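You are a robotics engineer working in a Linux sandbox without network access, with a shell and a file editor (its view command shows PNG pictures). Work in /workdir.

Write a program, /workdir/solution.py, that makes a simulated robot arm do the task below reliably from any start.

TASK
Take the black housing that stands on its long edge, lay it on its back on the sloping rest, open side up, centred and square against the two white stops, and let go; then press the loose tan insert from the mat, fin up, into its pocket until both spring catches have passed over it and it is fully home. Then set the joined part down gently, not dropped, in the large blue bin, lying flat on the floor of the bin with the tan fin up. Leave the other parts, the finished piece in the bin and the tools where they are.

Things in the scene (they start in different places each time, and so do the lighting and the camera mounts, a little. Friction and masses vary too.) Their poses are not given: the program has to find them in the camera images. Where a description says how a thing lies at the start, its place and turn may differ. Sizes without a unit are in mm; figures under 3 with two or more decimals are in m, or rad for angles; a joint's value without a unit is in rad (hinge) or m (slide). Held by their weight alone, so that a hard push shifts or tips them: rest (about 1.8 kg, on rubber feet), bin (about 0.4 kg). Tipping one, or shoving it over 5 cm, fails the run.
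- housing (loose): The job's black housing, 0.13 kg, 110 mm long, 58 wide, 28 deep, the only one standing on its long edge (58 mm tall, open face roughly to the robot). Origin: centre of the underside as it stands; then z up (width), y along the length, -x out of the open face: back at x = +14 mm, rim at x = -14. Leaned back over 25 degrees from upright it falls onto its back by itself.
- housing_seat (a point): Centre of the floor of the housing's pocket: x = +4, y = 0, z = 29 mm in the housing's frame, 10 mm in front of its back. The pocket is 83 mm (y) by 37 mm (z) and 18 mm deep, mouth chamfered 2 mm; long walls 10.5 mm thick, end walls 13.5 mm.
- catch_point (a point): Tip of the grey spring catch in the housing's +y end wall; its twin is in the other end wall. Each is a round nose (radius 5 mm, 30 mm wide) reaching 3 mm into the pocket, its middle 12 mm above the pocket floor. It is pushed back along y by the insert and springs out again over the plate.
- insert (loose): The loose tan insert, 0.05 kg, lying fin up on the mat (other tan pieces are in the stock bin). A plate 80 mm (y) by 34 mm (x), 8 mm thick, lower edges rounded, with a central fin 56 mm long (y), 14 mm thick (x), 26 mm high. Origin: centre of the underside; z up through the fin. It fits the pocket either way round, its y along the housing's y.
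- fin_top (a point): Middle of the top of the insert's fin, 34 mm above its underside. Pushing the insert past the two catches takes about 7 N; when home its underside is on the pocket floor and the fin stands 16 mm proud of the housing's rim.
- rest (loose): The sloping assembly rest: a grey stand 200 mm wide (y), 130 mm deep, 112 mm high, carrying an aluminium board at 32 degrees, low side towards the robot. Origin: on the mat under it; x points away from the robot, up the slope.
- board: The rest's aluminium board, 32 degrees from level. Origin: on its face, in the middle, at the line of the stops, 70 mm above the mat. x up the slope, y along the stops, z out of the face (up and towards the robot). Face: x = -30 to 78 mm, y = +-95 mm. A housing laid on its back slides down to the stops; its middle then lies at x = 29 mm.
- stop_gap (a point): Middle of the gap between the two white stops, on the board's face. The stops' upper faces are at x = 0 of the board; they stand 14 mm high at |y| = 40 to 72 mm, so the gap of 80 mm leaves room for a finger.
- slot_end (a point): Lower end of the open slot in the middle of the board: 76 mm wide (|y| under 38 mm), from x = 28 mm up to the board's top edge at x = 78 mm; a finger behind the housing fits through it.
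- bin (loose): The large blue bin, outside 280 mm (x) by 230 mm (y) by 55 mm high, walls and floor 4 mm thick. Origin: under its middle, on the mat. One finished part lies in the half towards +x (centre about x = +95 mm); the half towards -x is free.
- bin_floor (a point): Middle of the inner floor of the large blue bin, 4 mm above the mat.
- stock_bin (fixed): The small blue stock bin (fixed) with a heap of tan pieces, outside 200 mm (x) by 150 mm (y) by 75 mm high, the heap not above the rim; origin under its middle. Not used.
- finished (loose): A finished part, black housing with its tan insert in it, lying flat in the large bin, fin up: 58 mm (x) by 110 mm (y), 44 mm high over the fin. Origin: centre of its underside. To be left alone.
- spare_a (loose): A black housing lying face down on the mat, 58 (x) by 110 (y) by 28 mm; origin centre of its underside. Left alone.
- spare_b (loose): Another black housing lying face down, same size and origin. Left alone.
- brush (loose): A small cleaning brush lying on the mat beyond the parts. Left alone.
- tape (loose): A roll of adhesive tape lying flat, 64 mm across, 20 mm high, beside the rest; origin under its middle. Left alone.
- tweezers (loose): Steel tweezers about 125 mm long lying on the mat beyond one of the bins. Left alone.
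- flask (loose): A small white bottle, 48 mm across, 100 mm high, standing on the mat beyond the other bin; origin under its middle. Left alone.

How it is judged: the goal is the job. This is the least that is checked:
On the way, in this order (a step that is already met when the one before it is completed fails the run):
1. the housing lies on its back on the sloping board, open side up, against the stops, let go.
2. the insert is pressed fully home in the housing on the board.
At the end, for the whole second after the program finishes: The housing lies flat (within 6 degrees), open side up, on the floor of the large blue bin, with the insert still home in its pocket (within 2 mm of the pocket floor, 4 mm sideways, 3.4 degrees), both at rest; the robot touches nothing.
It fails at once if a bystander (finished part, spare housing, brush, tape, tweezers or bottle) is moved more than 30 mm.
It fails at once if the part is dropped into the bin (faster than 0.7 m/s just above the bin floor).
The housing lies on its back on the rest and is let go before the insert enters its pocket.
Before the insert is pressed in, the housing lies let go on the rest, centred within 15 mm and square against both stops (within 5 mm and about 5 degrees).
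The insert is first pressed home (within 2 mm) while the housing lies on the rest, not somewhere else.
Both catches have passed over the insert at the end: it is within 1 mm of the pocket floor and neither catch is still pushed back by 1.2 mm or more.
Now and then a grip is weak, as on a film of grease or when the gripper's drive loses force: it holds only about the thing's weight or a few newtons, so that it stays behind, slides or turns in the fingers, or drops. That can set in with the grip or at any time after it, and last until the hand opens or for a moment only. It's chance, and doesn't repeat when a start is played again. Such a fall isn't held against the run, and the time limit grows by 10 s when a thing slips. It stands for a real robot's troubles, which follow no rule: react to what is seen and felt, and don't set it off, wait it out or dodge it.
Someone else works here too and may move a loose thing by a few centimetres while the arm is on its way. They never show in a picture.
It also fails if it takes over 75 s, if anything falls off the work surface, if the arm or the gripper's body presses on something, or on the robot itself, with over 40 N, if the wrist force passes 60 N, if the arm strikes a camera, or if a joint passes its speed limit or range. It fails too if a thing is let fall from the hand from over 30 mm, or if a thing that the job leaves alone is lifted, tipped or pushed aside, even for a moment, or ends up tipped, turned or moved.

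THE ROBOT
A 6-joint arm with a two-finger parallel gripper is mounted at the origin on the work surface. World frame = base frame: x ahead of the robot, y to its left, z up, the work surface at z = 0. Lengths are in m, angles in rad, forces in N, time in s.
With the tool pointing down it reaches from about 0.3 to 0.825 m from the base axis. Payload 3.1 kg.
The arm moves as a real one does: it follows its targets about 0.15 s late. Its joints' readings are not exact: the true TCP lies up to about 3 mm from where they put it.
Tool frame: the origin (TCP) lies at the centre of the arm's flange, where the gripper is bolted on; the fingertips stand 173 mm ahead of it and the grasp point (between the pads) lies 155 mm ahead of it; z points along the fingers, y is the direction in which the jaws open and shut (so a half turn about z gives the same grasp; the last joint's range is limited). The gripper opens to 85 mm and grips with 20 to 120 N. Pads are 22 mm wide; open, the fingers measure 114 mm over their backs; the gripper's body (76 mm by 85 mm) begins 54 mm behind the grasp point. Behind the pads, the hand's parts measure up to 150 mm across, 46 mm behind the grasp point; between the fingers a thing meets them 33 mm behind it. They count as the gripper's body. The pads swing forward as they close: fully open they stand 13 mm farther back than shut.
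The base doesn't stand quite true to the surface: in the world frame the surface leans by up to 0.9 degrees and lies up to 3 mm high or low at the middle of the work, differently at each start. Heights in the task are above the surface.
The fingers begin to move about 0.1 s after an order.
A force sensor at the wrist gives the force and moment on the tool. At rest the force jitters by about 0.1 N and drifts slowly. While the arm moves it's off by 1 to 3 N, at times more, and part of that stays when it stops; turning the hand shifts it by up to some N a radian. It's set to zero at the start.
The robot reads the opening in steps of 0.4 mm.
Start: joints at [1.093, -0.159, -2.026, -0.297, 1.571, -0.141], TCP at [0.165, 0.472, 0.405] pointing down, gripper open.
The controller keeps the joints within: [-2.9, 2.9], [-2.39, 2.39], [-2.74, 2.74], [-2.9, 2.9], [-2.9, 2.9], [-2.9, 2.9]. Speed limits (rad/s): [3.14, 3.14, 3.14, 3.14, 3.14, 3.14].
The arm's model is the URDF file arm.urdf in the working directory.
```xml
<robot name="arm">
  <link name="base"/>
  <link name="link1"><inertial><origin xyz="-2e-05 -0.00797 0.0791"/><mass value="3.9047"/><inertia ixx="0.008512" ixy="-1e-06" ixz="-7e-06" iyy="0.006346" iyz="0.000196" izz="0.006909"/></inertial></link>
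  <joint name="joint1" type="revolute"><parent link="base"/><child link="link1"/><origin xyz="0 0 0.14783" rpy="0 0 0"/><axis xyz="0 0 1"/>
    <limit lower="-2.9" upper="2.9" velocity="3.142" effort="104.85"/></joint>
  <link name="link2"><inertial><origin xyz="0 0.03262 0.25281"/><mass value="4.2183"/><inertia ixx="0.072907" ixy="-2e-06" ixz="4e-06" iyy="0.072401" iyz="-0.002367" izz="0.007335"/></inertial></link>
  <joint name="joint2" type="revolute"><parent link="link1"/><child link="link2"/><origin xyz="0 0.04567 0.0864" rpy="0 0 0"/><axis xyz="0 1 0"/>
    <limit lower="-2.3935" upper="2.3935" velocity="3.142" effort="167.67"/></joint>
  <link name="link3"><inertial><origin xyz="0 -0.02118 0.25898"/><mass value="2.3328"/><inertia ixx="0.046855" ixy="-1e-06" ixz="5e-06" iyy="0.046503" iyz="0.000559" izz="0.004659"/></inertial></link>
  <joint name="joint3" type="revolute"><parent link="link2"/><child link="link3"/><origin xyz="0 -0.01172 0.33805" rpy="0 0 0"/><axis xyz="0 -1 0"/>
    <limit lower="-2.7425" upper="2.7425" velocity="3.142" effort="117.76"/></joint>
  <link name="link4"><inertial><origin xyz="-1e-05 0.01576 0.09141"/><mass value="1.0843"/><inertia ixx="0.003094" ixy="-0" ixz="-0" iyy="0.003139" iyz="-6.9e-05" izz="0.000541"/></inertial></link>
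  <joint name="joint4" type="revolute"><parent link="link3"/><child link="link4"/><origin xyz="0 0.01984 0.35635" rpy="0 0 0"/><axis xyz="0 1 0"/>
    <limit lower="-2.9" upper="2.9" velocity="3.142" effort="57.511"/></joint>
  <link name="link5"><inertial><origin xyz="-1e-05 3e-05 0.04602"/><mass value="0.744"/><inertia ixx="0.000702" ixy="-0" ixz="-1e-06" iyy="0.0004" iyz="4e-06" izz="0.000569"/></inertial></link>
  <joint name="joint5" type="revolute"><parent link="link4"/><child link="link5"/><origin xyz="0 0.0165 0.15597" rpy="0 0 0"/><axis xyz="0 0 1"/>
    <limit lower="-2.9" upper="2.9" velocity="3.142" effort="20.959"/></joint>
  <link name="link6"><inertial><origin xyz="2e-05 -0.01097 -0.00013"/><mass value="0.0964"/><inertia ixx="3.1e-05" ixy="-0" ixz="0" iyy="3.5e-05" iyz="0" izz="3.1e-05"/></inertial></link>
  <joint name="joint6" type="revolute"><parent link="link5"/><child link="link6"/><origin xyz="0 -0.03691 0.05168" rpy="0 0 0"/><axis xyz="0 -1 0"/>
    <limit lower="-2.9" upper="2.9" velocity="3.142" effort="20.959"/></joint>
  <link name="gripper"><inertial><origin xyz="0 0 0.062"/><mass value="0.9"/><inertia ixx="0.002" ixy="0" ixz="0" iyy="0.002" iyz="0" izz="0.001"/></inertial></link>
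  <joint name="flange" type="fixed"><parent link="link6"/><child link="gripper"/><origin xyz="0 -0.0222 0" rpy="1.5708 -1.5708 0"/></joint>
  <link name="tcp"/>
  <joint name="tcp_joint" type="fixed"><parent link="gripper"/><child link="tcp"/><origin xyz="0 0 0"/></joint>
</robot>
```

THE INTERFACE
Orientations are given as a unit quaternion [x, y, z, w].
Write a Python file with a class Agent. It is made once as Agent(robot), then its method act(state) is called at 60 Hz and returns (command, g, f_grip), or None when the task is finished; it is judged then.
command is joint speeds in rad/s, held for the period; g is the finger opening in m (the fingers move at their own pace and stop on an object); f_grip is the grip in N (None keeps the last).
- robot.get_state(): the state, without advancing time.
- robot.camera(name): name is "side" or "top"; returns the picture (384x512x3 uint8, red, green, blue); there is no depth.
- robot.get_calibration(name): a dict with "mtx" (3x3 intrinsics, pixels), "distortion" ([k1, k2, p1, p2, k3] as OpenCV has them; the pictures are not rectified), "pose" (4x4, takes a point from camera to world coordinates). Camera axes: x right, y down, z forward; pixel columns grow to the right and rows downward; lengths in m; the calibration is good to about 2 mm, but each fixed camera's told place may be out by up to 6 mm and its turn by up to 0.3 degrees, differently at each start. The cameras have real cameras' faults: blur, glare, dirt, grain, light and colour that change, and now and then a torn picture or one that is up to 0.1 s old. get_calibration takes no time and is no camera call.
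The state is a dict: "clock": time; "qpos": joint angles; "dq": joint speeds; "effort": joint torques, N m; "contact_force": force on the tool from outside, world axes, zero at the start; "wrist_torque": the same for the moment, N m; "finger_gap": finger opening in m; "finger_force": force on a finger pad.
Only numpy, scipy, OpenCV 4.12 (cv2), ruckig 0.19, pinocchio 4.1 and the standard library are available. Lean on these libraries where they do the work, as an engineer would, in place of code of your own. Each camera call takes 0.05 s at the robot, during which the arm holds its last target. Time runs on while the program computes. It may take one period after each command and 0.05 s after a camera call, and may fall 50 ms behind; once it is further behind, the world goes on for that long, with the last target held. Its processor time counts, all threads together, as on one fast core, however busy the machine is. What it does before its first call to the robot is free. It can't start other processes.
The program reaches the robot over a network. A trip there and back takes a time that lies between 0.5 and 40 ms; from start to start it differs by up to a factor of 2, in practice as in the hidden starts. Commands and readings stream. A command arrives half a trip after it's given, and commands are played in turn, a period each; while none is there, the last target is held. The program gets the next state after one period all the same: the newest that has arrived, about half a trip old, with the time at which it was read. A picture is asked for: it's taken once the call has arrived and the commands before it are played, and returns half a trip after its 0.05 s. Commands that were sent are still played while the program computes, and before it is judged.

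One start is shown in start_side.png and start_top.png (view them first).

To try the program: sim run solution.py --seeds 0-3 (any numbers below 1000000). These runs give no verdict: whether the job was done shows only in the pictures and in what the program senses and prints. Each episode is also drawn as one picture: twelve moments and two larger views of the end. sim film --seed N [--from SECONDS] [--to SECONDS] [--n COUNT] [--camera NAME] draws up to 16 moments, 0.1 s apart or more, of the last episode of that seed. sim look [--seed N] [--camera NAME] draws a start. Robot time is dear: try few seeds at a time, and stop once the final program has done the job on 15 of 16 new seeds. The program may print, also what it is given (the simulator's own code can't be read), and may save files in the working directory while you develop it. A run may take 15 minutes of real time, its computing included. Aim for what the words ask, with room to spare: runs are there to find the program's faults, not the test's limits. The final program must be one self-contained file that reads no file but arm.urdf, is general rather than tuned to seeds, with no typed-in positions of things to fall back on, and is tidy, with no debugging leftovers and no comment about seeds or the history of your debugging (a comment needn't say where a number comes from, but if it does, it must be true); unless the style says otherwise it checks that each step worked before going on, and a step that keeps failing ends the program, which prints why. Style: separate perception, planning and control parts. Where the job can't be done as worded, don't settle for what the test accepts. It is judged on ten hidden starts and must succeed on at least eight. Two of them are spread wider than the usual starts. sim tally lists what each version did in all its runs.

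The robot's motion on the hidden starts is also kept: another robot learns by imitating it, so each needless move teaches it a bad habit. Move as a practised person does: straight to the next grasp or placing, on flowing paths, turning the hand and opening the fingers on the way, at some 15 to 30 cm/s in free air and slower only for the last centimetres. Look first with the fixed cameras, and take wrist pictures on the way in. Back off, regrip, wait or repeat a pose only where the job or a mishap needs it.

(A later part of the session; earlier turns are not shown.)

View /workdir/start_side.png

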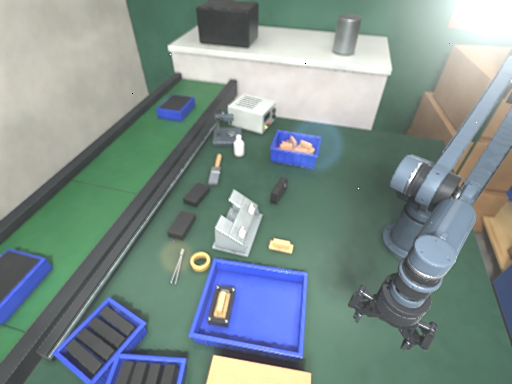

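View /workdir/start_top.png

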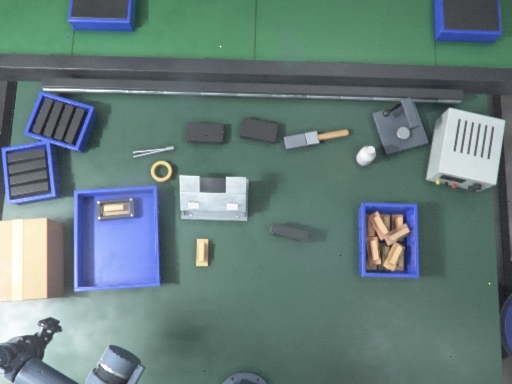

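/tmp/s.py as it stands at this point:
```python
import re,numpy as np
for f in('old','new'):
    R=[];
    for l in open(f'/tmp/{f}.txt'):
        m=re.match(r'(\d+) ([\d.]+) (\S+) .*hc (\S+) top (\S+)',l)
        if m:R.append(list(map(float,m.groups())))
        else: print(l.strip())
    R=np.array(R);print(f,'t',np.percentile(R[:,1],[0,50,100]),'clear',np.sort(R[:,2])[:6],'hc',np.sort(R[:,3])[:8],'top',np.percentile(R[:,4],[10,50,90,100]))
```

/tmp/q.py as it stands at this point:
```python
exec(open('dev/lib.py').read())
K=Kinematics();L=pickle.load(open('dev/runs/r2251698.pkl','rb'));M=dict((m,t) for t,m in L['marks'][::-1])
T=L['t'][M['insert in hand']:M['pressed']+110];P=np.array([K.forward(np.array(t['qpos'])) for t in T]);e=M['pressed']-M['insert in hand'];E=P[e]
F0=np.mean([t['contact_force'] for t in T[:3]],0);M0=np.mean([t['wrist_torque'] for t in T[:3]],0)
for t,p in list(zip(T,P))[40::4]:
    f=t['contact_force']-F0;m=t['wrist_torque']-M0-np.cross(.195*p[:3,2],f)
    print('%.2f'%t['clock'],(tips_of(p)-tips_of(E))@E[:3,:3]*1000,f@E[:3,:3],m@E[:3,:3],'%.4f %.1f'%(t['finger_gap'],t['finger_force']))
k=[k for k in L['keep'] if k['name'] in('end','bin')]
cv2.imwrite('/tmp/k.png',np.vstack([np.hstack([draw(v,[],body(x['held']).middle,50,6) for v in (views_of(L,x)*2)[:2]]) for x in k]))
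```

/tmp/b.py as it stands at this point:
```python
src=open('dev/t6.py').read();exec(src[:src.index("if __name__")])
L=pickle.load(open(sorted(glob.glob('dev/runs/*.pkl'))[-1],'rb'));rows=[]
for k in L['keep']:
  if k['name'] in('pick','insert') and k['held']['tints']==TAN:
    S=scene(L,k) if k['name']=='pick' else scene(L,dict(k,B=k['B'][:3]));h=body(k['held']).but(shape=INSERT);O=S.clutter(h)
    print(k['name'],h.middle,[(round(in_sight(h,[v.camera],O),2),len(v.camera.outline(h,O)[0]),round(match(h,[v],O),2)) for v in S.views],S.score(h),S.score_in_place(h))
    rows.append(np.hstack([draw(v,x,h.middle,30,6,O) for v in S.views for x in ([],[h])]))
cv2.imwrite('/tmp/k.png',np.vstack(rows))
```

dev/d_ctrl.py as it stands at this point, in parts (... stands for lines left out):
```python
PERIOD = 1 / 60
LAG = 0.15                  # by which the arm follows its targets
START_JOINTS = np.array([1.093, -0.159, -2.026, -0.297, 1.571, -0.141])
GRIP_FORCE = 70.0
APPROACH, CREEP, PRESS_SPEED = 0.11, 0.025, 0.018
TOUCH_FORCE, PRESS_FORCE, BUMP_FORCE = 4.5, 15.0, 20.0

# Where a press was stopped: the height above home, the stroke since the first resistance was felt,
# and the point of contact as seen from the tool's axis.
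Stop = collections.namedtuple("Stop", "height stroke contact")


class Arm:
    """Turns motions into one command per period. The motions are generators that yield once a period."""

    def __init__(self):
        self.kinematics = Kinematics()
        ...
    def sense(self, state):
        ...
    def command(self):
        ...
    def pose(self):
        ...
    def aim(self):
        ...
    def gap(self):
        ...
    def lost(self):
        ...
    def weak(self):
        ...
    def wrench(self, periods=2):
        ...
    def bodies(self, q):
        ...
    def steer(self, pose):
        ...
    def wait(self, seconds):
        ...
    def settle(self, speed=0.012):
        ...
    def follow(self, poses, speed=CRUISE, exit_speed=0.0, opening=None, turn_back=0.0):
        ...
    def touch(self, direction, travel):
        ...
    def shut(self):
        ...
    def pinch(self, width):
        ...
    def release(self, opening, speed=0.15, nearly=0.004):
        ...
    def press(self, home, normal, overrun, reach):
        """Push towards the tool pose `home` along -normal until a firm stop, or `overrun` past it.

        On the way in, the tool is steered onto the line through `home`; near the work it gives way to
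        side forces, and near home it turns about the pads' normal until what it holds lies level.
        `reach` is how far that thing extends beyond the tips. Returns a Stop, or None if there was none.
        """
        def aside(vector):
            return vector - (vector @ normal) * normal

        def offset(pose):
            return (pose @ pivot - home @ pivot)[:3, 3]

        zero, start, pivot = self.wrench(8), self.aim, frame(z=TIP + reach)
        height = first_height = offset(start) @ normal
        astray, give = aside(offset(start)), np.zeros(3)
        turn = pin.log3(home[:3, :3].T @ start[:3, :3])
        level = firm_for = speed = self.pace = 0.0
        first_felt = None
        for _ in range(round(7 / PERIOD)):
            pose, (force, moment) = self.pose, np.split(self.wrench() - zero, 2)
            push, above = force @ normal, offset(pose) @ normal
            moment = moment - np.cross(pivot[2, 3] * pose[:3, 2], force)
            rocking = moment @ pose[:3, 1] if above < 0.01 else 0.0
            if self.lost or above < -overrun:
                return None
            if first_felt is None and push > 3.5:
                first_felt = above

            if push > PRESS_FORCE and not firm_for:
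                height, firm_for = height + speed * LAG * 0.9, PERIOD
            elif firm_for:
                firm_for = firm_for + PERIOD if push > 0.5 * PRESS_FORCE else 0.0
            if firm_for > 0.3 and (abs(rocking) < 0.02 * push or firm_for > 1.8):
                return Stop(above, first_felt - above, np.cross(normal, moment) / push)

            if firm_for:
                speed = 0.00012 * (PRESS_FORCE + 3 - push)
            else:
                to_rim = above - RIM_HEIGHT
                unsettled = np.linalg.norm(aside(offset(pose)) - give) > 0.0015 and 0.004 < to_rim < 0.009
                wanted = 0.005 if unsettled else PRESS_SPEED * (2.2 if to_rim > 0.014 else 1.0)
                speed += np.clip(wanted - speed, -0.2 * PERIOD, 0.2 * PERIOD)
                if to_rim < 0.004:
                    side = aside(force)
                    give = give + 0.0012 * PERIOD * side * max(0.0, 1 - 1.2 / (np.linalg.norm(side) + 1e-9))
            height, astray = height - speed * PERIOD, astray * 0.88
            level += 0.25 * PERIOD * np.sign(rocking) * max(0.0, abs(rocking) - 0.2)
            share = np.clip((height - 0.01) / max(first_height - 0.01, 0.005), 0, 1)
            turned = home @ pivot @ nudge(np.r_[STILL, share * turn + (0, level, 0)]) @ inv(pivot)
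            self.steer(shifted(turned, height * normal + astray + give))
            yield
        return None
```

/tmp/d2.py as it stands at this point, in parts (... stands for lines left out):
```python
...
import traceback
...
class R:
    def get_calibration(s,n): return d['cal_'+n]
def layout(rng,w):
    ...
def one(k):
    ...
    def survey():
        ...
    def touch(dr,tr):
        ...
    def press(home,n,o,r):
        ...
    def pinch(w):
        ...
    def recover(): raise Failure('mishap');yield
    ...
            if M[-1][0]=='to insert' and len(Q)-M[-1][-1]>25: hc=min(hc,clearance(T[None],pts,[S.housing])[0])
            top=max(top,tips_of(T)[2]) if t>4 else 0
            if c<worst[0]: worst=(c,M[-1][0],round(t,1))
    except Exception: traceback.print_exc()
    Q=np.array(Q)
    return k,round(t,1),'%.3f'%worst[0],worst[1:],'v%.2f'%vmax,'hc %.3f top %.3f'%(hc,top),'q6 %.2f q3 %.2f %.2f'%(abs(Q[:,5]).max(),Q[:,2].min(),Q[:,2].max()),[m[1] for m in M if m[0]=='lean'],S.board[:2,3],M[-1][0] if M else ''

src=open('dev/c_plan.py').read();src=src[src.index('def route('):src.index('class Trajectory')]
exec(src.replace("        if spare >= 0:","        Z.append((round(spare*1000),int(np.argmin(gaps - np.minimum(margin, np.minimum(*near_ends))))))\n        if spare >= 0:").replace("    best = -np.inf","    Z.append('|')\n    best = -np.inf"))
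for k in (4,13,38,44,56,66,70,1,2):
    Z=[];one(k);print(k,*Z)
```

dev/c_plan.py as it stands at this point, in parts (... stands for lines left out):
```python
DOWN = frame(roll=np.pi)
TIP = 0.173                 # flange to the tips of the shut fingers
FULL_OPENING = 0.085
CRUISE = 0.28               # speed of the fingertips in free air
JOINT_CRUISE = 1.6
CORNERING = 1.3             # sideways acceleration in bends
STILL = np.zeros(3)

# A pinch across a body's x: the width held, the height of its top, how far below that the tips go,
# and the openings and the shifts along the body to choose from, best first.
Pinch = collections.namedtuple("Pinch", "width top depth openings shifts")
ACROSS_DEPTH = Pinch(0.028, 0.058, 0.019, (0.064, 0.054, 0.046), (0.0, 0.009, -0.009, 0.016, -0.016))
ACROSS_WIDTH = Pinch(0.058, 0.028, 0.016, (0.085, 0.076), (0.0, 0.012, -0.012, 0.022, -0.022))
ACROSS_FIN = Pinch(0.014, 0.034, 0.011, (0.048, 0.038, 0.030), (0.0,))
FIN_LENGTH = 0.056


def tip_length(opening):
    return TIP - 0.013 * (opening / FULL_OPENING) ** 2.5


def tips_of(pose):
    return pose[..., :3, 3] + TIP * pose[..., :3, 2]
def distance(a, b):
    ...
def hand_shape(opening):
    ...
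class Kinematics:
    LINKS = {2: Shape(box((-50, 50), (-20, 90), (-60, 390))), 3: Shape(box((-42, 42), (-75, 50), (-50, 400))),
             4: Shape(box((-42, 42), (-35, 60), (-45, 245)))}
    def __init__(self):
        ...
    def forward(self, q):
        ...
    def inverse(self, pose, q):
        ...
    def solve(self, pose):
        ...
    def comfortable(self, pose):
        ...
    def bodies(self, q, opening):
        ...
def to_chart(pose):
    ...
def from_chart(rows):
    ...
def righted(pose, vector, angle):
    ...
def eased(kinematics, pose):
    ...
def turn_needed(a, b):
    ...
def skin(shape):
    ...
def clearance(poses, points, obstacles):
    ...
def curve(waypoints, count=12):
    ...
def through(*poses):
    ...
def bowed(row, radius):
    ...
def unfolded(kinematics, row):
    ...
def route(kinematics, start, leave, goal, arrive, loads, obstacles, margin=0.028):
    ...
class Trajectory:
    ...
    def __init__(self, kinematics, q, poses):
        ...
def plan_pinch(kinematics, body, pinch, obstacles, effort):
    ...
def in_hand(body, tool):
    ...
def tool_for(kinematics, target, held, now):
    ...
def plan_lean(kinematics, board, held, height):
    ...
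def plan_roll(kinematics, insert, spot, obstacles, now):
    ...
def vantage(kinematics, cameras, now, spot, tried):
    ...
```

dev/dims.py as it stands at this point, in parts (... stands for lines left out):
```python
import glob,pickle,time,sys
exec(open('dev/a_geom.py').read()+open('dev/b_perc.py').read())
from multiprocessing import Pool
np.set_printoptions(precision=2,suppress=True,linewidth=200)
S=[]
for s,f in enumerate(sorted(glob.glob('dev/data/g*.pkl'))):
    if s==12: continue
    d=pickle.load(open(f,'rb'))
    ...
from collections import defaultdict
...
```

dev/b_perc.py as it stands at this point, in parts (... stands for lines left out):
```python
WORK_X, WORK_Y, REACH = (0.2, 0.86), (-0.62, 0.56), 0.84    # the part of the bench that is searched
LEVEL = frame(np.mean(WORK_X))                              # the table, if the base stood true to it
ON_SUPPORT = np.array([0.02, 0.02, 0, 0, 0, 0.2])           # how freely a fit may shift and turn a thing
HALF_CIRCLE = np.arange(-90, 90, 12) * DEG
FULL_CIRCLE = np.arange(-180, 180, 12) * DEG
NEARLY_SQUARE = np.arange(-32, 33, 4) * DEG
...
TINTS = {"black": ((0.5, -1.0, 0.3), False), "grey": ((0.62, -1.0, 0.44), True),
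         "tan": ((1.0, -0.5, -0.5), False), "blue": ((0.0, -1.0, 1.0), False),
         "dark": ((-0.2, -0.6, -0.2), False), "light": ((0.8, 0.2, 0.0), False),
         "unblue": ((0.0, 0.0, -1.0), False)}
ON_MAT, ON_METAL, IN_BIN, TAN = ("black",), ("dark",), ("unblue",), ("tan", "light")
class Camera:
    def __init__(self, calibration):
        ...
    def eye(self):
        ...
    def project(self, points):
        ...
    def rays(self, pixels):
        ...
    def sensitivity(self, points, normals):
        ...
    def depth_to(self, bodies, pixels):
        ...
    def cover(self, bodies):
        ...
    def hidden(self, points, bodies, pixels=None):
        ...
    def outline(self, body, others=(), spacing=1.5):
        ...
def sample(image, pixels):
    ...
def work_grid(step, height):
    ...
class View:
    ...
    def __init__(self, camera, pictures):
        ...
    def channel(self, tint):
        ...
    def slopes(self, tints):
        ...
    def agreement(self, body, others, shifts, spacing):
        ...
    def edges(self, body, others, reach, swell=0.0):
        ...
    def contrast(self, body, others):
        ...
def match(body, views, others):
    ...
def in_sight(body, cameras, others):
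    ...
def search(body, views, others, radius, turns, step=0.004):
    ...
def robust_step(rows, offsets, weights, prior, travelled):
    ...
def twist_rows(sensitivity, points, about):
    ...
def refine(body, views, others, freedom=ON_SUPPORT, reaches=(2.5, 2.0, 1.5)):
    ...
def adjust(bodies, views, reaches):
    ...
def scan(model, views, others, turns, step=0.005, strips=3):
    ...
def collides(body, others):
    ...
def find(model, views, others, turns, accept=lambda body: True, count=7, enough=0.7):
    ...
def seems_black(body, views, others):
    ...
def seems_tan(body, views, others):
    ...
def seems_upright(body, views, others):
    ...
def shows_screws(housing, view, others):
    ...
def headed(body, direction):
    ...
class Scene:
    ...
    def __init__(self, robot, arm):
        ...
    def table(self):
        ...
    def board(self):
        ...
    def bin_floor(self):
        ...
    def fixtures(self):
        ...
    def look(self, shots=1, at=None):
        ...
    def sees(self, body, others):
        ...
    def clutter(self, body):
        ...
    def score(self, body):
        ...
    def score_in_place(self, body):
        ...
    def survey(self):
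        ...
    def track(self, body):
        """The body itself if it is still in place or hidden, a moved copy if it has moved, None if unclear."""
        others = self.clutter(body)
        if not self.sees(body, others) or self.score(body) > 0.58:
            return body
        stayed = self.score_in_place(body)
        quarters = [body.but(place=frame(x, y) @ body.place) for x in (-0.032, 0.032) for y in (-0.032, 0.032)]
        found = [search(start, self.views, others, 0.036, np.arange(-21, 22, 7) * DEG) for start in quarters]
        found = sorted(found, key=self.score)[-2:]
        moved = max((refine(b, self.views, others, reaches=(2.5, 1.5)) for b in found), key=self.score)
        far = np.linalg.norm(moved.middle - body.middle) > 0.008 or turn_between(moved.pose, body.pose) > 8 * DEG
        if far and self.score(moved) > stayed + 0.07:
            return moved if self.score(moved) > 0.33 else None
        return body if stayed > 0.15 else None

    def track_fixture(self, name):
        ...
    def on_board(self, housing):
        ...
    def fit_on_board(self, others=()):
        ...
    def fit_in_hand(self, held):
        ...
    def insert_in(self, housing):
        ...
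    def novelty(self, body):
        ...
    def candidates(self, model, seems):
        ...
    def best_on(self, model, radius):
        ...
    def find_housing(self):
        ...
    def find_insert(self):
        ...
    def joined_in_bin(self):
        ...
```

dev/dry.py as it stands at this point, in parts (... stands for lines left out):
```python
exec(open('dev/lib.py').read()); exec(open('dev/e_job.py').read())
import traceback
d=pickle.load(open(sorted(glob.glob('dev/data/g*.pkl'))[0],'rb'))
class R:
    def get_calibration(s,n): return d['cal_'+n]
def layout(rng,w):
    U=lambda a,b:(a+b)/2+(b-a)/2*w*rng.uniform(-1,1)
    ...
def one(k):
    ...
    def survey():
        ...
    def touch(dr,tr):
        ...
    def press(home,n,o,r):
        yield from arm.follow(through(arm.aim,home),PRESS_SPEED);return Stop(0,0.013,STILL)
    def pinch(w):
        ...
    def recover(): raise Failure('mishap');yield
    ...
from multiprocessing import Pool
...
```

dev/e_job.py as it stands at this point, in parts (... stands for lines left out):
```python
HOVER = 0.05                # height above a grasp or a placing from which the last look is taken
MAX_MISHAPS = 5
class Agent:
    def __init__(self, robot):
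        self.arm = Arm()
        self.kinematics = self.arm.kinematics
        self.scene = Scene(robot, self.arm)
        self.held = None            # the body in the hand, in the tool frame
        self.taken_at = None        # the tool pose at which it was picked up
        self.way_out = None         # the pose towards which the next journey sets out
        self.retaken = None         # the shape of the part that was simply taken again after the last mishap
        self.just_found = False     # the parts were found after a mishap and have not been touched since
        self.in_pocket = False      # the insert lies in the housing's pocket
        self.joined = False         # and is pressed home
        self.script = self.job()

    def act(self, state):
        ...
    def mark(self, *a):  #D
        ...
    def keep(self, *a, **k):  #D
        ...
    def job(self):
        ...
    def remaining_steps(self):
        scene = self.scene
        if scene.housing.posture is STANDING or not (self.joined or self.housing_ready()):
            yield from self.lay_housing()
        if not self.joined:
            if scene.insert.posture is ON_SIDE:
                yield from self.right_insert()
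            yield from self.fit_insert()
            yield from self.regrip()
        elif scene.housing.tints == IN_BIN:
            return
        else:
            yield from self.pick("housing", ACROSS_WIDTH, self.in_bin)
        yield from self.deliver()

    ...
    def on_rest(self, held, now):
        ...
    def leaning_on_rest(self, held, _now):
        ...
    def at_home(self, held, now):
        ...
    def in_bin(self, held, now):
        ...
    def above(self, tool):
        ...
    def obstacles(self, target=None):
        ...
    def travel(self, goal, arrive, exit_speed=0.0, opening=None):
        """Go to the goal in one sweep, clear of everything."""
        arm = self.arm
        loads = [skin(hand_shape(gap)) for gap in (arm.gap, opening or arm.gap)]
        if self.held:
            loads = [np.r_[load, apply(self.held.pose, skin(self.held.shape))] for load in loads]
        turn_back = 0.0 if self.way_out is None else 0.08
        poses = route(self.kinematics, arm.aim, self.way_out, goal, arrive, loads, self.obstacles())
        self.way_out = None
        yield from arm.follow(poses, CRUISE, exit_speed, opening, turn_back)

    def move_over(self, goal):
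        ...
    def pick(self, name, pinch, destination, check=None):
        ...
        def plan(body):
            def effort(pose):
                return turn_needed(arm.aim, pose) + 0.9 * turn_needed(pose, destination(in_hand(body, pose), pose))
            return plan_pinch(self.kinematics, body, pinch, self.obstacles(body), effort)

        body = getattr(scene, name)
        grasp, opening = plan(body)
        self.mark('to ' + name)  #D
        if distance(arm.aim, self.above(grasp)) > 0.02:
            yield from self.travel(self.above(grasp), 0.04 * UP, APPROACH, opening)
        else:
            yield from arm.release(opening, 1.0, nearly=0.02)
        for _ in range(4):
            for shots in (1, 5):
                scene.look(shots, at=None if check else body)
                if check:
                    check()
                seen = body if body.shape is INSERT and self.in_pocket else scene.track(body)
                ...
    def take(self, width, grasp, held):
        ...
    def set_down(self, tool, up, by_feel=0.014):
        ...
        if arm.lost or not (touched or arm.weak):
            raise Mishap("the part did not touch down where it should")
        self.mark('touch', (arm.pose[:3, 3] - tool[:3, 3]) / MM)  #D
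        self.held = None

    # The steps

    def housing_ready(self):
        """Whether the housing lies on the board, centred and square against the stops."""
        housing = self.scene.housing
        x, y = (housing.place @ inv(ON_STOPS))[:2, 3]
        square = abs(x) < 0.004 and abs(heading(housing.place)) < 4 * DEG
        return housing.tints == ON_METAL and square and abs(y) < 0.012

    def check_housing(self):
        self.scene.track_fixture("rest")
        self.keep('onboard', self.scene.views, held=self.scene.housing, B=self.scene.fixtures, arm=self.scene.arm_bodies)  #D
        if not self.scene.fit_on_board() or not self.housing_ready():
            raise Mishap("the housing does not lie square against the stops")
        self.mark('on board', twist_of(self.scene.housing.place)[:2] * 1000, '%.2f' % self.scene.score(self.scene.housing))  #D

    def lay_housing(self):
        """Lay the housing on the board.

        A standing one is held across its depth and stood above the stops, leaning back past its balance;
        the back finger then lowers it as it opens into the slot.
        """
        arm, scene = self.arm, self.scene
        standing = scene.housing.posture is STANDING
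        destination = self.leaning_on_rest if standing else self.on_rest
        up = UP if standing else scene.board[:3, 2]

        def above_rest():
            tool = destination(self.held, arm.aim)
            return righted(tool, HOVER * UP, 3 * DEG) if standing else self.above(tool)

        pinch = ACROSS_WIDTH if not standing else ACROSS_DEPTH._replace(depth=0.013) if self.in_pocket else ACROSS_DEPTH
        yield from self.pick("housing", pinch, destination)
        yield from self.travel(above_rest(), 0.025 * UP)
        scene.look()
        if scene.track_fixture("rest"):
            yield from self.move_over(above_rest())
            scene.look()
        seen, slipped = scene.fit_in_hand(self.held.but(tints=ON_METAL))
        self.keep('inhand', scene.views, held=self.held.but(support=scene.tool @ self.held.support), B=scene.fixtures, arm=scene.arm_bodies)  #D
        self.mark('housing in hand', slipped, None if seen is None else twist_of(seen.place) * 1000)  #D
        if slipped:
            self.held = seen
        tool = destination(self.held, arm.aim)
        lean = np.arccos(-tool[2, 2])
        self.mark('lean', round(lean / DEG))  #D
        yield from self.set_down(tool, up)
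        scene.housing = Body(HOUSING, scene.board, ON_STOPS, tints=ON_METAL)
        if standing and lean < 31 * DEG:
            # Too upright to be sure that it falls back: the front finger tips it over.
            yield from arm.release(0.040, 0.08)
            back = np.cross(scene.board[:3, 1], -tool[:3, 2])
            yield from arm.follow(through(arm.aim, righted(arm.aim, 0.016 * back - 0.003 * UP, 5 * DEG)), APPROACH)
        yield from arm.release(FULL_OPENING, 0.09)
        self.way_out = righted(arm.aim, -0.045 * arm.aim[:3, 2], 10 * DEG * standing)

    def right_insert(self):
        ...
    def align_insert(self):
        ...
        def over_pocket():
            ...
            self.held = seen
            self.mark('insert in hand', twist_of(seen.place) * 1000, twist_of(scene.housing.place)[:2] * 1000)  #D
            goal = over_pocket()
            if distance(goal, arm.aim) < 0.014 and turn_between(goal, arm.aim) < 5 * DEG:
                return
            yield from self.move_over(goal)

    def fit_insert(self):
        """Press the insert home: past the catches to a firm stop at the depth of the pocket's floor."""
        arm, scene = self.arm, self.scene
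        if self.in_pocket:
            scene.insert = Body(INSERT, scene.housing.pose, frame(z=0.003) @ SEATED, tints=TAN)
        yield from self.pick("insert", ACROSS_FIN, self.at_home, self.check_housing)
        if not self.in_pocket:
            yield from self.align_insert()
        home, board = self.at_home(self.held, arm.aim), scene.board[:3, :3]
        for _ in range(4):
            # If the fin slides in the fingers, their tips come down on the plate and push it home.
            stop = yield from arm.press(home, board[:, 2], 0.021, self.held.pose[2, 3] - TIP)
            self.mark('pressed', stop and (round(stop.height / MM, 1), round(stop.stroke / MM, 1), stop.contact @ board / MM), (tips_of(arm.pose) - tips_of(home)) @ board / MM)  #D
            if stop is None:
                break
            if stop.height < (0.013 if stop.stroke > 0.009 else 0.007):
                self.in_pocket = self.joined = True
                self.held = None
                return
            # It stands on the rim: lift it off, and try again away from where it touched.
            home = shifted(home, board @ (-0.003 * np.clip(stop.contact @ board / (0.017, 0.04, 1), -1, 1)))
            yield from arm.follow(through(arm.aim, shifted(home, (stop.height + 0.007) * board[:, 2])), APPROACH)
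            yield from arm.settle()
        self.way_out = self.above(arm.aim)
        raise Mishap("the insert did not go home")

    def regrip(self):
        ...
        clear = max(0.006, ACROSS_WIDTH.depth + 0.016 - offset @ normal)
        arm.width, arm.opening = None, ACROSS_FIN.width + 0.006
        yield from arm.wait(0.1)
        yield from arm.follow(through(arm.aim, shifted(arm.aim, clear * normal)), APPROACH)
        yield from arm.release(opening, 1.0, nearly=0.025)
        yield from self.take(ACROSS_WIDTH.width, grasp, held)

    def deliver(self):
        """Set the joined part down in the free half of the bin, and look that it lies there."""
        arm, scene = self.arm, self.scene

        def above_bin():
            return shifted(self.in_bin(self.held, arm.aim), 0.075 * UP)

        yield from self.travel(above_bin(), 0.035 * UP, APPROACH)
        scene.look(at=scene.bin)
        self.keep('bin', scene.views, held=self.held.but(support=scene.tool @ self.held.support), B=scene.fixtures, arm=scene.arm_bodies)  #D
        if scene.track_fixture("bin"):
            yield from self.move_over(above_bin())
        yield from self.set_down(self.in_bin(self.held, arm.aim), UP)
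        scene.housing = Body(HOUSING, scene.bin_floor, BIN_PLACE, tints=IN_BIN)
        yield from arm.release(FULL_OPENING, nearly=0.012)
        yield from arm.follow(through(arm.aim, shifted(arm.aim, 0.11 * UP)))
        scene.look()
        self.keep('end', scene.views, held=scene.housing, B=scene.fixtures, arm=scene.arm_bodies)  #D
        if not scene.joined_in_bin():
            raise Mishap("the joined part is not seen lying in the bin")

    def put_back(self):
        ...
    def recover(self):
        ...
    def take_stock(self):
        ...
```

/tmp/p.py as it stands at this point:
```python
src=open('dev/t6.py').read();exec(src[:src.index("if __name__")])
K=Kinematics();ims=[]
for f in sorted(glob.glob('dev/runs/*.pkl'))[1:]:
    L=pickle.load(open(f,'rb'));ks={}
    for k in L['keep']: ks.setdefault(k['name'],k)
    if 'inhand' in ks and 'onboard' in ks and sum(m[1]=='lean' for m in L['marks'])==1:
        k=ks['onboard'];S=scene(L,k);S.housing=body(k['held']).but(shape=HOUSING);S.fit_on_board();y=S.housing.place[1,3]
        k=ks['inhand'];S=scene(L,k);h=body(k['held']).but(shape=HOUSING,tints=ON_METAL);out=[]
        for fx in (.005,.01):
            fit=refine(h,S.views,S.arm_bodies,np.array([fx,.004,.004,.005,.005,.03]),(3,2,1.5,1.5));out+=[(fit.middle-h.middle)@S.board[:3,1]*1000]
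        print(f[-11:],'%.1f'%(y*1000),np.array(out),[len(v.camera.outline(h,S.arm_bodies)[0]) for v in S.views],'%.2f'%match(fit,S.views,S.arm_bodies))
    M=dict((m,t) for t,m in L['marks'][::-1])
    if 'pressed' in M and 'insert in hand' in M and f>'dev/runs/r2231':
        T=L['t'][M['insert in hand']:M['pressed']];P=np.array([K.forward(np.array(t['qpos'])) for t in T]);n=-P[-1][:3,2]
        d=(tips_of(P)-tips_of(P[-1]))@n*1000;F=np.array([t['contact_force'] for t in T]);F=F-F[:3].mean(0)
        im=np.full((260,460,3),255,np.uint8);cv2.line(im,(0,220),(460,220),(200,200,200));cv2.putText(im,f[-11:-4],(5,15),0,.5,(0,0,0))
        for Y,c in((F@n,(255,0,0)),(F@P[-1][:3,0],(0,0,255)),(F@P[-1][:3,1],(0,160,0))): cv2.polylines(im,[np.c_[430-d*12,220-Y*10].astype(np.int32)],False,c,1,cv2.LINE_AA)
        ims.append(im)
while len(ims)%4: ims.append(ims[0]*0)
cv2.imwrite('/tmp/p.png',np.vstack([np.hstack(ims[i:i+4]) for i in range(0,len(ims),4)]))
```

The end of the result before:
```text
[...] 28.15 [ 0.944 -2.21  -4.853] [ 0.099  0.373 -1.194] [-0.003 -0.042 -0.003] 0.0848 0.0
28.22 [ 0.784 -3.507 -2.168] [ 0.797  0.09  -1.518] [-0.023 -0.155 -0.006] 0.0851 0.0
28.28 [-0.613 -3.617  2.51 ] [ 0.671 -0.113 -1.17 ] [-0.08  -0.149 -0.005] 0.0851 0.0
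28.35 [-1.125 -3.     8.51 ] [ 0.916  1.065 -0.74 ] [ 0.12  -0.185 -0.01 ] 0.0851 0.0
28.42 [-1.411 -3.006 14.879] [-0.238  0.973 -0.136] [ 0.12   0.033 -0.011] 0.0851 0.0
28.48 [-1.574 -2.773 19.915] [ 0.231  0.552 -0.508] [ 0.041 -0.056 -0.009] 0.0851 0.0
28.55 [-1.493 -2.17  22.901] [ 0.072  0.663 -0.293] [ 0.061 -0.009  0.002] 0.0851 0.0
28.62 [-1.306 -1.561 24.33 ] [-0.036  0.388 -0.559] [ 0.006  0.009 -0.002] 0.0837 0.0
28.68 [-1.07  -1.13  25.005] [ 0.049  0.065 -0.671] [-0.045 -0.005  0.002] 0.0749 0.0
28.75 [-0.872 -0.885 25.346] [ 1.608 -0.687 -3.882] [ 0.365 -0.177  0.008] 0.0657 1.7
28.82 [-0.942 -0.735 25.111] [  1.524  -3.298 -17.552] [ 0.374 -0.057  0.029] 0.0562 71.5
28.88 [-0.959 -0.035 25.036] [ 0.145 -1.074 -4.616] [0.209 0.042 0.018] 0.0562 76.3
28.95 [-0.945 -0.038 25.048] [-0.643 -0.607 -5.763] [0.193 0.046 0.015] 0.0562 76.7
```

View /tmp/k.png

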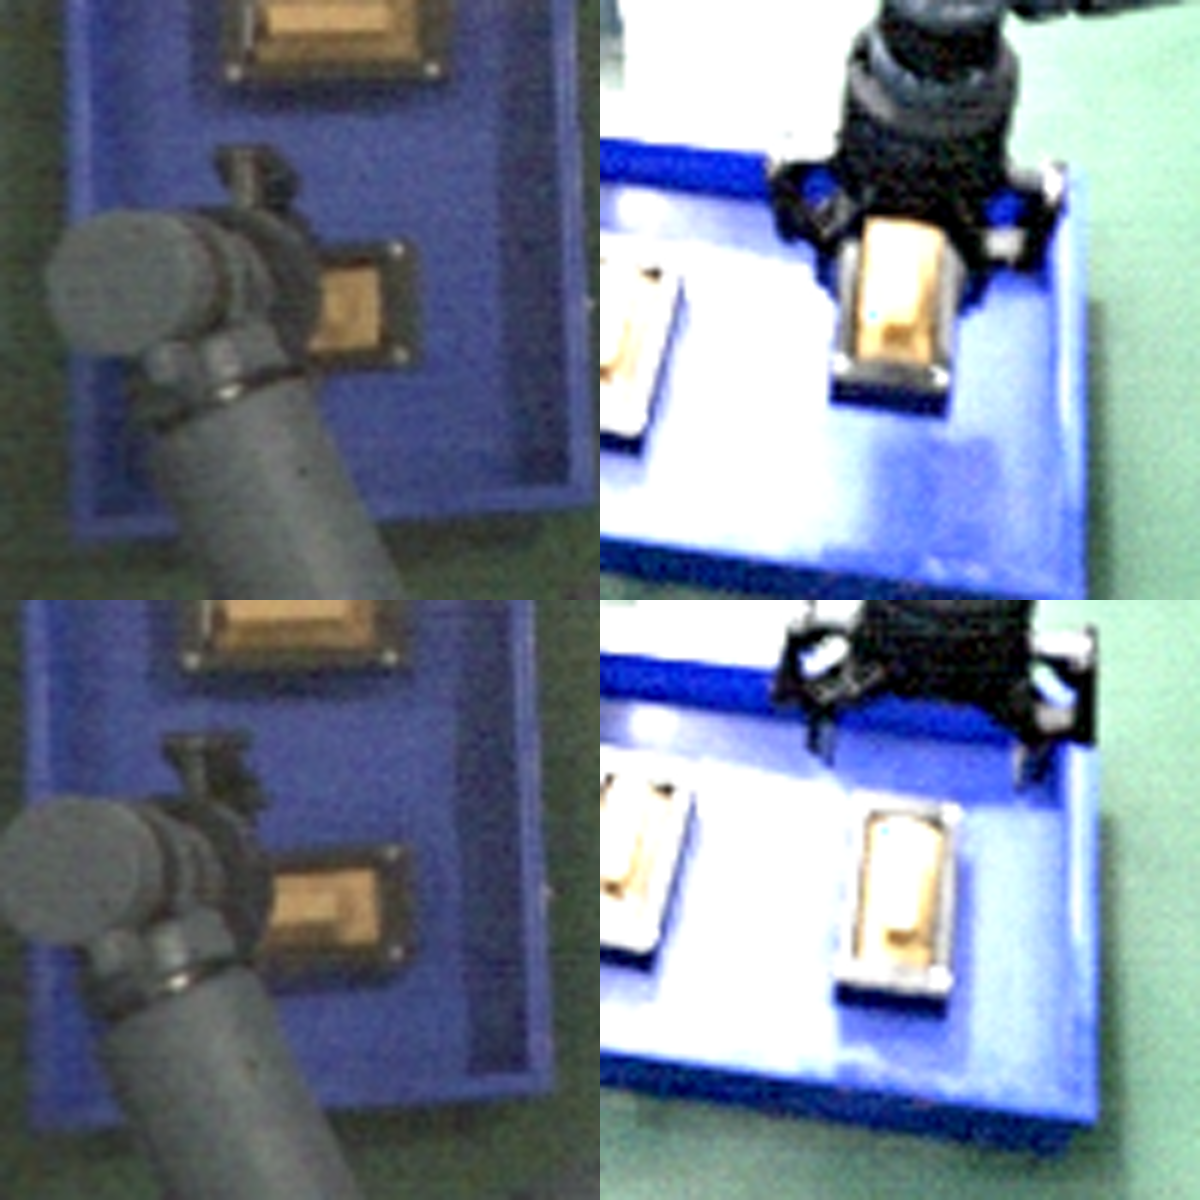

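```bash
cd /workdir; cat > /tmp/q.py <<'E'
exec(open('dev/lib.py').read())
rows=[]
for f in('r2251698','r2246879'):
    L=pickle.load(open(f'dev/runs/{f}.pkl','rb'));x=[k for k in L['keep'] if k['name']=='end'][0]
    rows.append(np.hstack([draw(v,[],body(x['held']).middle+(.07,0,0),50,8) for v in views_of(L,x)]))
cv2.imwrite('/tmp/k.png',np.vstack(rows))
for f in sorted(glob.glob('dev/runs/*.pkl')):
    L=pickle.load(open(f,'rb'));T=L['t'];ff=np.array([t['finger_force'] for t in T]);g=np.array([t['g'] for t in T]);gap=np.array([t['finger_gap'] for t in T])
    w=np.array([i>25 and np.all(g[i-25:i+1]==0) and np.ptp(gap[i-6:i+1])<.002 and gap[i]>.005 and ff[i]<60 for i in range(len(T))])
    idx=np.nonzero(w)[0]
    for seg in np.split(idx,np.nonzero(np.diff(idx)>1)[0]+1):
        if len(seg)>2: print(f[-11:],'%.2f-%.2f'%(T[seg[0]]['clock'],T[seg[-1]]['clock']),'ff',np.median(ff[seg]).round(1),'gap',gap[seg[0]],gap[seg[-1]],'after',[m for t,m in L['marks'] if t<=seg[0]][-1],[round(T[t]['clock'],2) for t,m in L['marks'] if t<=seg[0]][-1])
E
python /tmp/q.py
```

View /tmp/k.png

```text
2212238.pkl 22.71-22.79 ff 20.1 gap 0.057252 0.056518 after pinched 20.58
2223713.pkl 13.03-13.28 ff 3.8 gap 0.013212 0.012844999999999999 after pinched 12.85
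2227206.pkl 4.55-7.41 ff 56.7 gap 0.026424 0.026791 after pinched 4.12
2227206.pkl 12.50-12.70 ff 0.0 gap 0.019818 0.018349999999999998 after pinched 11.32
2230337.pkl 12.32-12.53 ff 0.0 gap 0.019818 0.018349999999999998 after pinched 11.14
2231455.pkl 6.78-6.97 ff 0.0 gap 0.034498 0.033763999999999995 after pinched 5.54
2232378.pkl 19.96-20.18 ff 0.0 gap 0.064592 0.063124 after pinched 18.44
2234290.pkl 12.36-12.56 ff 0.0 gap 0.019818 0.018349999999999998 after pinched 11.16
2238121.pkl 4.27-6.02 ff 3.0 gap 0.026424 0.026424 after pinched 3.81
2238121.pkl 15.98-17.63 ff 3.0 gap 0.011744 0.011744 after pinched 15.62
2238121.pkl 23.13-23.17 ff 23.5 gap 0.013212 0.013578999999999999 after pinched 22.95
2238121.pkl 23.23-23.37 ff 3.5 gap 0.013945999999999998 0.013578999999999999 after pinched 22.95
2238121.pkl 26.11-27.76 ff 3.0 gap 0.011744 0.011744 after pinched 25.74
2238121.pkl 40.70-43.33 ff 47.4 gap 0.056885 0.056885 after pinched 39.77
2245951.pkl 6.23-9.07 ff 55.6 gap 0.026791 0.026791 after pinched 5.83
2245951.pkl 19.67-19.77 ff 0.0 gap 0.06422499999999999 0.062757 after pinched 19.08
2245951.pkl 23.09-26.68 ff 27.7 gap 0.057252 0.057252 after pinched 22.89
2251698.pkl 22.18-26.75 ff 26.5 gap 0.012478 0.013212 after pinched 22.01
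```

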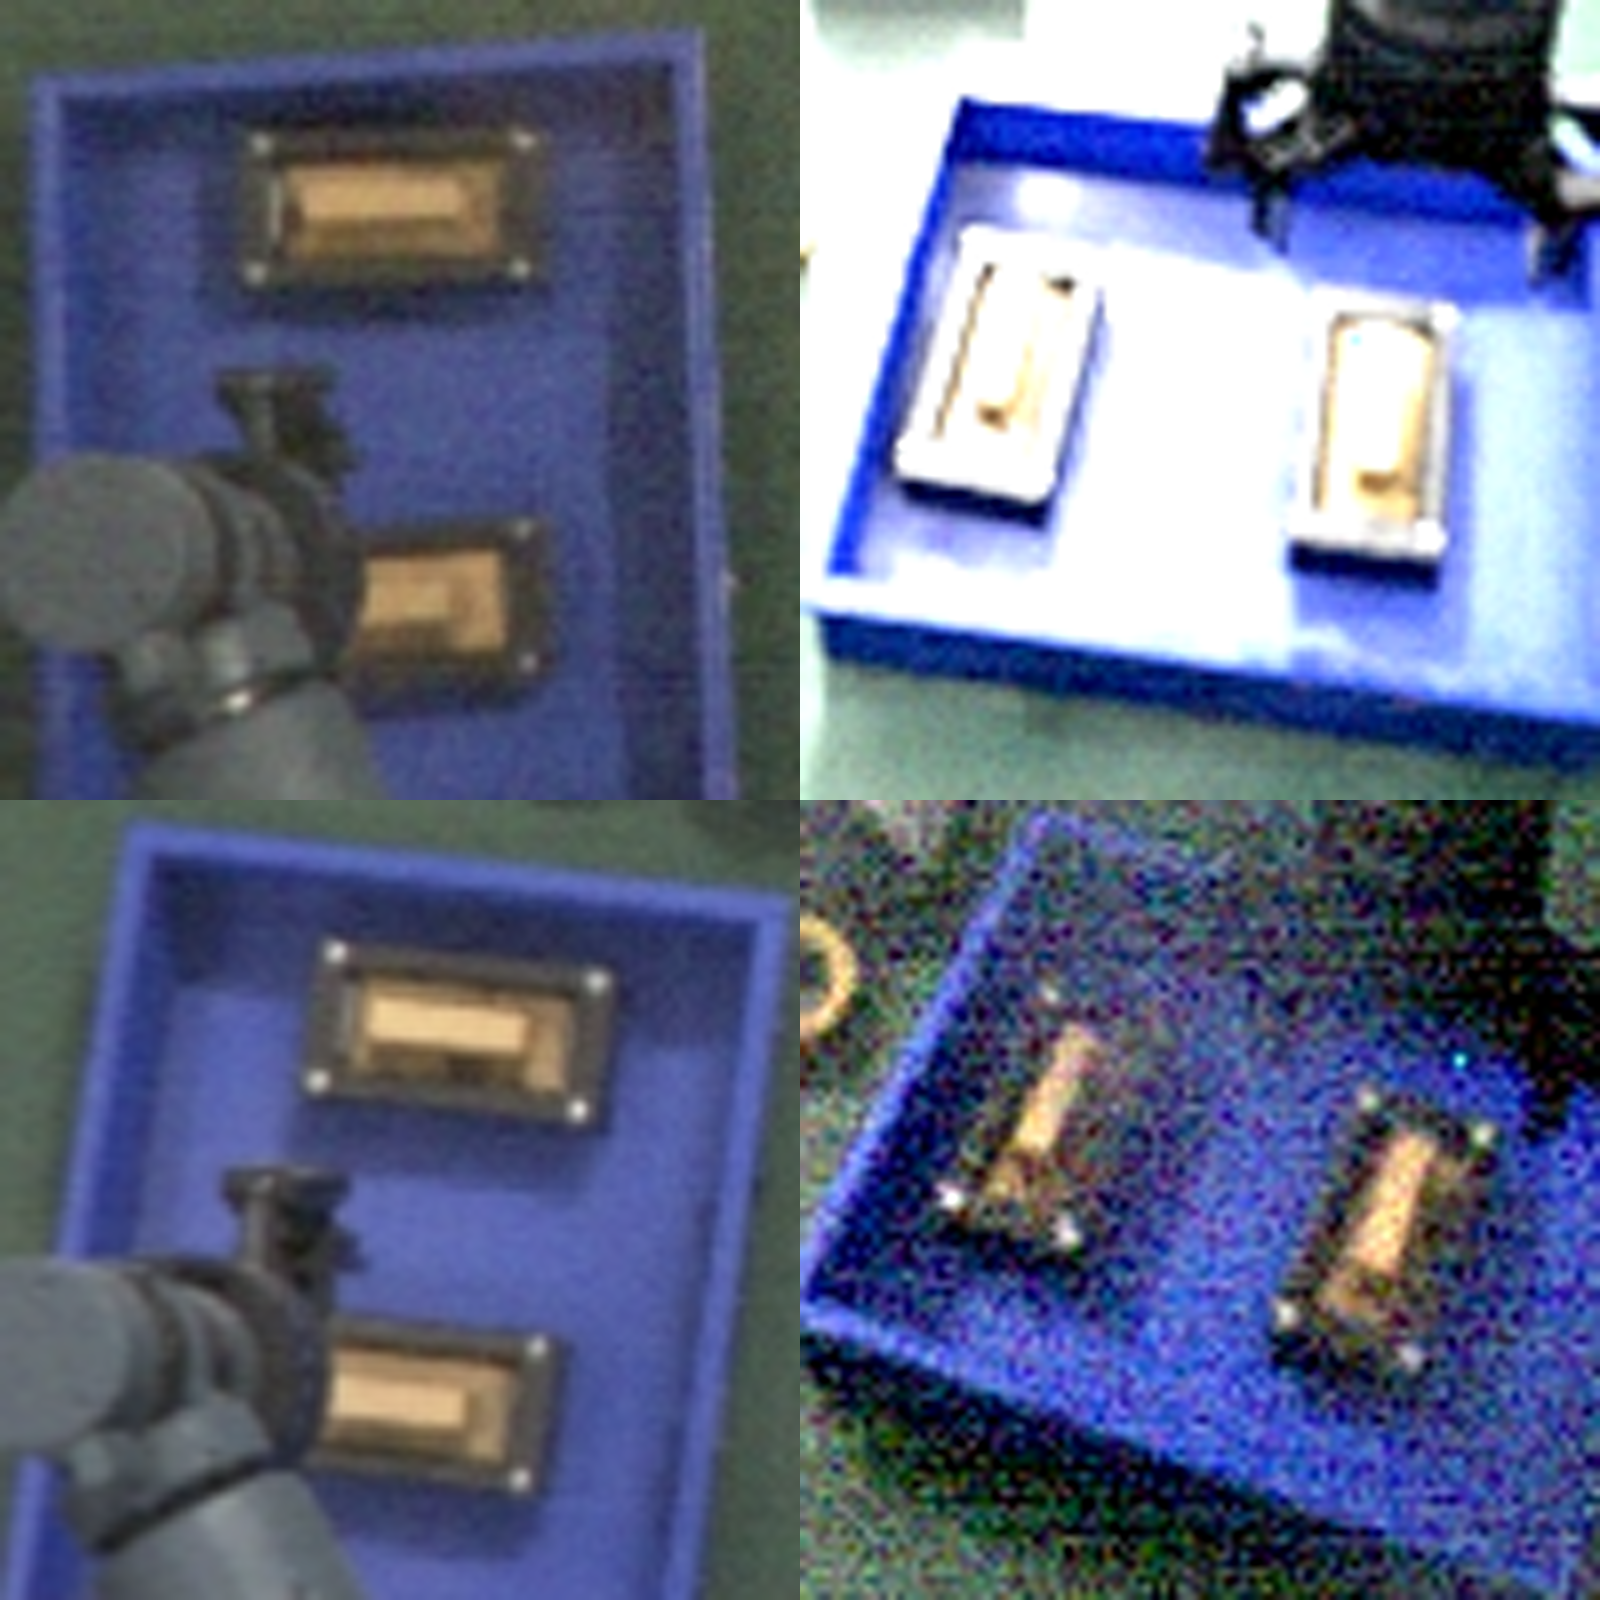

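```bash
cd /workdir; python - <<'E'
def rep(a,b):
    global s
    assert s.count(a)==1,a
    s=s.replace(a,b)
p='dev/d_ctrl.py';s=open(p).read()
rep('''# Where a press was stopped: the height above home, the stroke since the first resistance was felt,
# and the point of contact as seen from the tool's axis.
Stop = collections.namedtuple("Stop", "height stroke contact")
''','''# Where a press was stopped: the height above home, whether the catches snapped over on the way,
# and the point of contact as seen from the tool's axis.
Stop = collections.namedtuple("Stop", "height snapped contact")


def snapped(trace):
    """Whether the heights and forces of a press show both catches resisting and then giving way."""
    heights, pushes = np.array(trace).T
    to_go = heights - heights[-1]
    resisting, giving_way = pushes[(to_go > 0.010) & (to_go < 0.016)], pushes[(to_go > 0.001) & (to_go < 0.005)]
    return resisting.max(initial=0.0) > 5.0 and giving_way.min(initial=np.inf) < 2.0
''')
rep("        first_felt = None\n","        trace = []\n")
rep("""            if first_felt is None and push > 3.5:
                first_felt = above
""","""            trace.append((above, push))
""")
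rep("first_felt - above","snapped(trace)")
open(p,'w').write(s)

p='dev/c_plan.py';s=open(p).read()
rep("FIN_LENGTH = 0.056\n","FIN_LENGTH = 0.056\nUNDER_TIPS = Body(INSERT, inv(frame(z=ACROSS_FIN.top + TIP, yaw=np.pi / 2) @ DOWN))   # the shut tips on its fin\n")
open(p,'w').write(s)

p='dev/b_perc.py';s=open(p).read()
rep("""        return body if stayed > 0.15 else None
""","""        # A camera that did not show the body at the start either, as under glare, tells nothing now.
        cameras = [view.camera for view in self.views]
        at_start = match(body, [view for view in self.first_views if view.camera in cameras], others)
        return body if stayed > min(0.15, at_start - 0.08) else None
""")
open(p,'w').write(s)

p='dev/e_job.py';s=open(p).read()
rep("(arm.gap, opening or arm.gap)","(arm.gap, arm.gap if opening is None else opening)")
rep("seen = body if body.shape is INSERT and self.in_pocket else scene.track(body)","seen = scene.track(body)")
rep("not (self.joined or self.housing_ready())","not (self.joined or self.housing_ready(0.009))")
rep("not self.housing_ready():","not self.housing_ready(0.012):")
rep("def housing_ready(self):","def housing_ready(self, off_centre):")
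rep("abs(y) < 0.012","abs(y) < off_centre")
rep("""        if slipped:
            self.held = seen
""","""        if seen:
            self.held = seen if slipped else self.held.but(place=frame(seen.place[0, 3]))
""")
a=s.index("    def fit_insert(self):");b=s.index("    def deliver(self):")
s=s[:a]+'''    def press_insert(self):
        """Fetch the insert and press it in. It is home if the catches snap over it and it then stops firmly."""
        arm, scene = self.arm, self.scene
        yield from self.pick("insert", ACROSS_FIN, self.at_home, self.check_housing)
        yield from self.align_insert()
        home, board = self.at_home(self.held, arm.aim), scene.board[:3, :3]
        for _ in range(4):
            stop = yield from arm.press(home, board[:, 2], 0.024, self.held.pose[2, 3] - TIP)
            self.mark('pressed', stop and (round(stop.height / MM, 1), stop.snapped, stop.contact @ board / MM), (tips_of(arm.pose) - tips_of(home)) @ board / MM)  #D
            if stop is None:
                break
            if stop.height < (0.013 if stop.snapped else 0.009):
                self.in_pocket, self.joined = True, stop.snapped
                return
            # It stands on the rim: lift it off, and try again away from where it touched.
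            home = shifted(home, board @ (-0.003 * np.clip(stop.contact @ board / (0.017, 0.04, 1), -1, 1)))
            yield from arm.follow(through(arm.aim, shifted(home, (stop.height + 0.007) * board[:, 2])), APPROACH)
            yield from arm.settle()
        self.way_out = self.above(arm.aim)
        raise Mishap("the insert did not go into the pocket")

    def leave_fin(self, goal, height):
        """Let go of the fin and rise to a height above the goal. Returns the goal, centred on the fin."""
        arm, normal = self.arm, self.scene.board[:3, 2]
        offset = tips_of(arm.pose) - tips_of(goal)
        self.held, arm.width, arm.opening = None, None, ACROSS_FIN.width + 0.006
        yield from arm.wait(0.1)
        rise = max(0.006, height - offset @ normal)
        yield from arm.follow(through(arm.aim, shifted(arm.aim, rise * normal)), APPROACH)
        return shifted(goal, offset - (offset @ normal) * normal)

    def push_home(self):
        """Push on the top of the fin with the fingertips, which needs no grip and lets the insert level itself."""
        arm, scene = self.arm, self.scene
        home, normal, nearly_shut = self.at_home(UNDER_TIPS, arm.aim), scene.board[:3, 2], 0.002
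        if self.held:
            home = yield from self.leave_fin(home, 0.03)
        else:
            yield from self.travel(shifted(home, 0.03 * normal), 0.03 * UP, opening=nearly_shut)
        arm.opening = nearly_shut
        yield from arm.settle()
        stop = yield from arm.press(home, normal, 0.012, 0.0)
        self.mark('pushed', stop and (round(stop.height / MM, 1), stop.snapped), arm.gap)  #D
        self.way_out = self.above(arm.aim)
        if stop is None:
            raise Mishap("the insert is not felt in the pocket")
        self.in_pocket = self.joined = stop.height < 0.011
        if not self.joined:
            scene.insert = Body(INSERT, scene.housing.pose, frame(z=stop.height) @ SEATED, tints=TAN)
            self.just_found = True

    def join(self):
        for _ in range(3):
            if not self.in_pocket:
                yield from self.press_insert()
            if not self.joined:
                yield from self.push_home()
            if self.joined:
                return
        raise Failure("the insert keeps jamming on the rim")

    def regrip(self):
        """Change the grip from the fin to the housing, which the catches alone would not carry."""
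        arm, housing = self.arm, self.scene.housing
        grasp, opening = plan_pinch(self.kinematics, housing, ACROSS_WIDTH, [self.scene.stock],
                                    lambda pose: turn_needed(arm.aim, pose))
        held = in_hand(housing, grasp)
        grasp = yield from self.leave_fin(grasp, ACROSS_WIDTH.depth + 0.016)
        yield from arm.release(opening, 1.0, nearly=0.025)
        yield from self.take(ACROSS_WIDTH.width, grasp, held)

'''+s[b:]
rep("yield from self.fit_insert()","yield from self.join()")
rep("# the parts were found after a mishap and have not been touched since","# the parts were found anew after a mishap and have not been touched since")
open(p,'w').write(s)
s=open('dev/dry.py').read();s=s.replace("Stop(0,0.013,STILL)","Stop(0,k%2==0,STILL)");open('dev/dry.py','w').write(s)
E
OMP_NUM_THREADS=1 python dev/dry.py 60 1.2 > /tmp/new.txt; python /tmp/s.py | grep -v Done
cat > /tmp/p.py <<'E'
exec(open('dev/lib.py').read());K=Kinematics()
for f in sorted(glob.glob('dev/runs/*.pkl')):
    L=pickle.load(open(f,'rb'));M=dict((m,t) for t,m in L['marks'][::-1])
    if 'pressed' in M and 'insert in hand' in M:
        T=L['t'][M['insert in hand']:M['pressed']];P=np.array([K.forward(np.array(t['qpos'])) for t in T]);n=-P[-1][:3,2]
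        d=(tips_of(P)-tips_of(P[-1]))@n;F=np.array([t['contact_force'] for t in T])@n;F=F-np.mean([t['contact_force']@n for t in L['t'][M['insert in hand']-8:M['insert in hand']]]);F=(F+np.r_[F[0],F[:-1]])/2
        print(f[-11:],snapped(np.c_[d,F]),F[(d>.01)&(d<.016)].max().round(1),F[(d>.001)&(d<.005)].min().round(1))
E
python /tmp/p.py
```

```text
old t [19.7 21.3 26.3] clear [-0.004  0.     0.007  0.008  0.009  0.009] hc [0.004 0.004 0.005 0.005 0.006 0.006 0.007 0.009] top [0.177  0.182  0.2358 0.28  ]
At 20.1 s: the way there is out of the arm's reach.
Giving up: mishap.
new t [20.   23.05 26.5 ] clear [-0.003  0.     0.008  0.008  0.009  0.009] hc [0.026 0.027 0.028 0.028 0.028 0.029 0.029 0.029] top [0.18   0.188  0.2431 0.28  ]
2206314.pkl True 7.4 -0.7
2212000.pkl True 7.7 -0.8
2212027.pkl True 8.4 -0.9
2212238.pkl True 7.3 -2.0
2212258.pkl True 7.6 -1.6
2217517.pkl True 7.2 -0.3
2223182.pkl True 7.2 -1.4
2223232.pkl True 6.9 -1.2
2223295.pkl True 6.6 -0.5
2223713.pkl True 6.5 -1.4
2223980.pkl True 7.8 -0.6
2224012.pkl True 7.0 -1.1
2231455.pkl True 7.5 -0.3
2232378.pkl True 7.4 -1.2
2234290.pkl True 7.9 -0.6
2234990.pkl True 7.3 -1.6
2236543.pkl True 6.6 -0.6
2238121.pkl True 7.3 -1.4
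2239819.pkl True 7.9 0.3
2245951.pkl True 8.1 -1.1
2246879.pkl True 8.0 -0.6
2251698.pkl False 2.1 1.7
```

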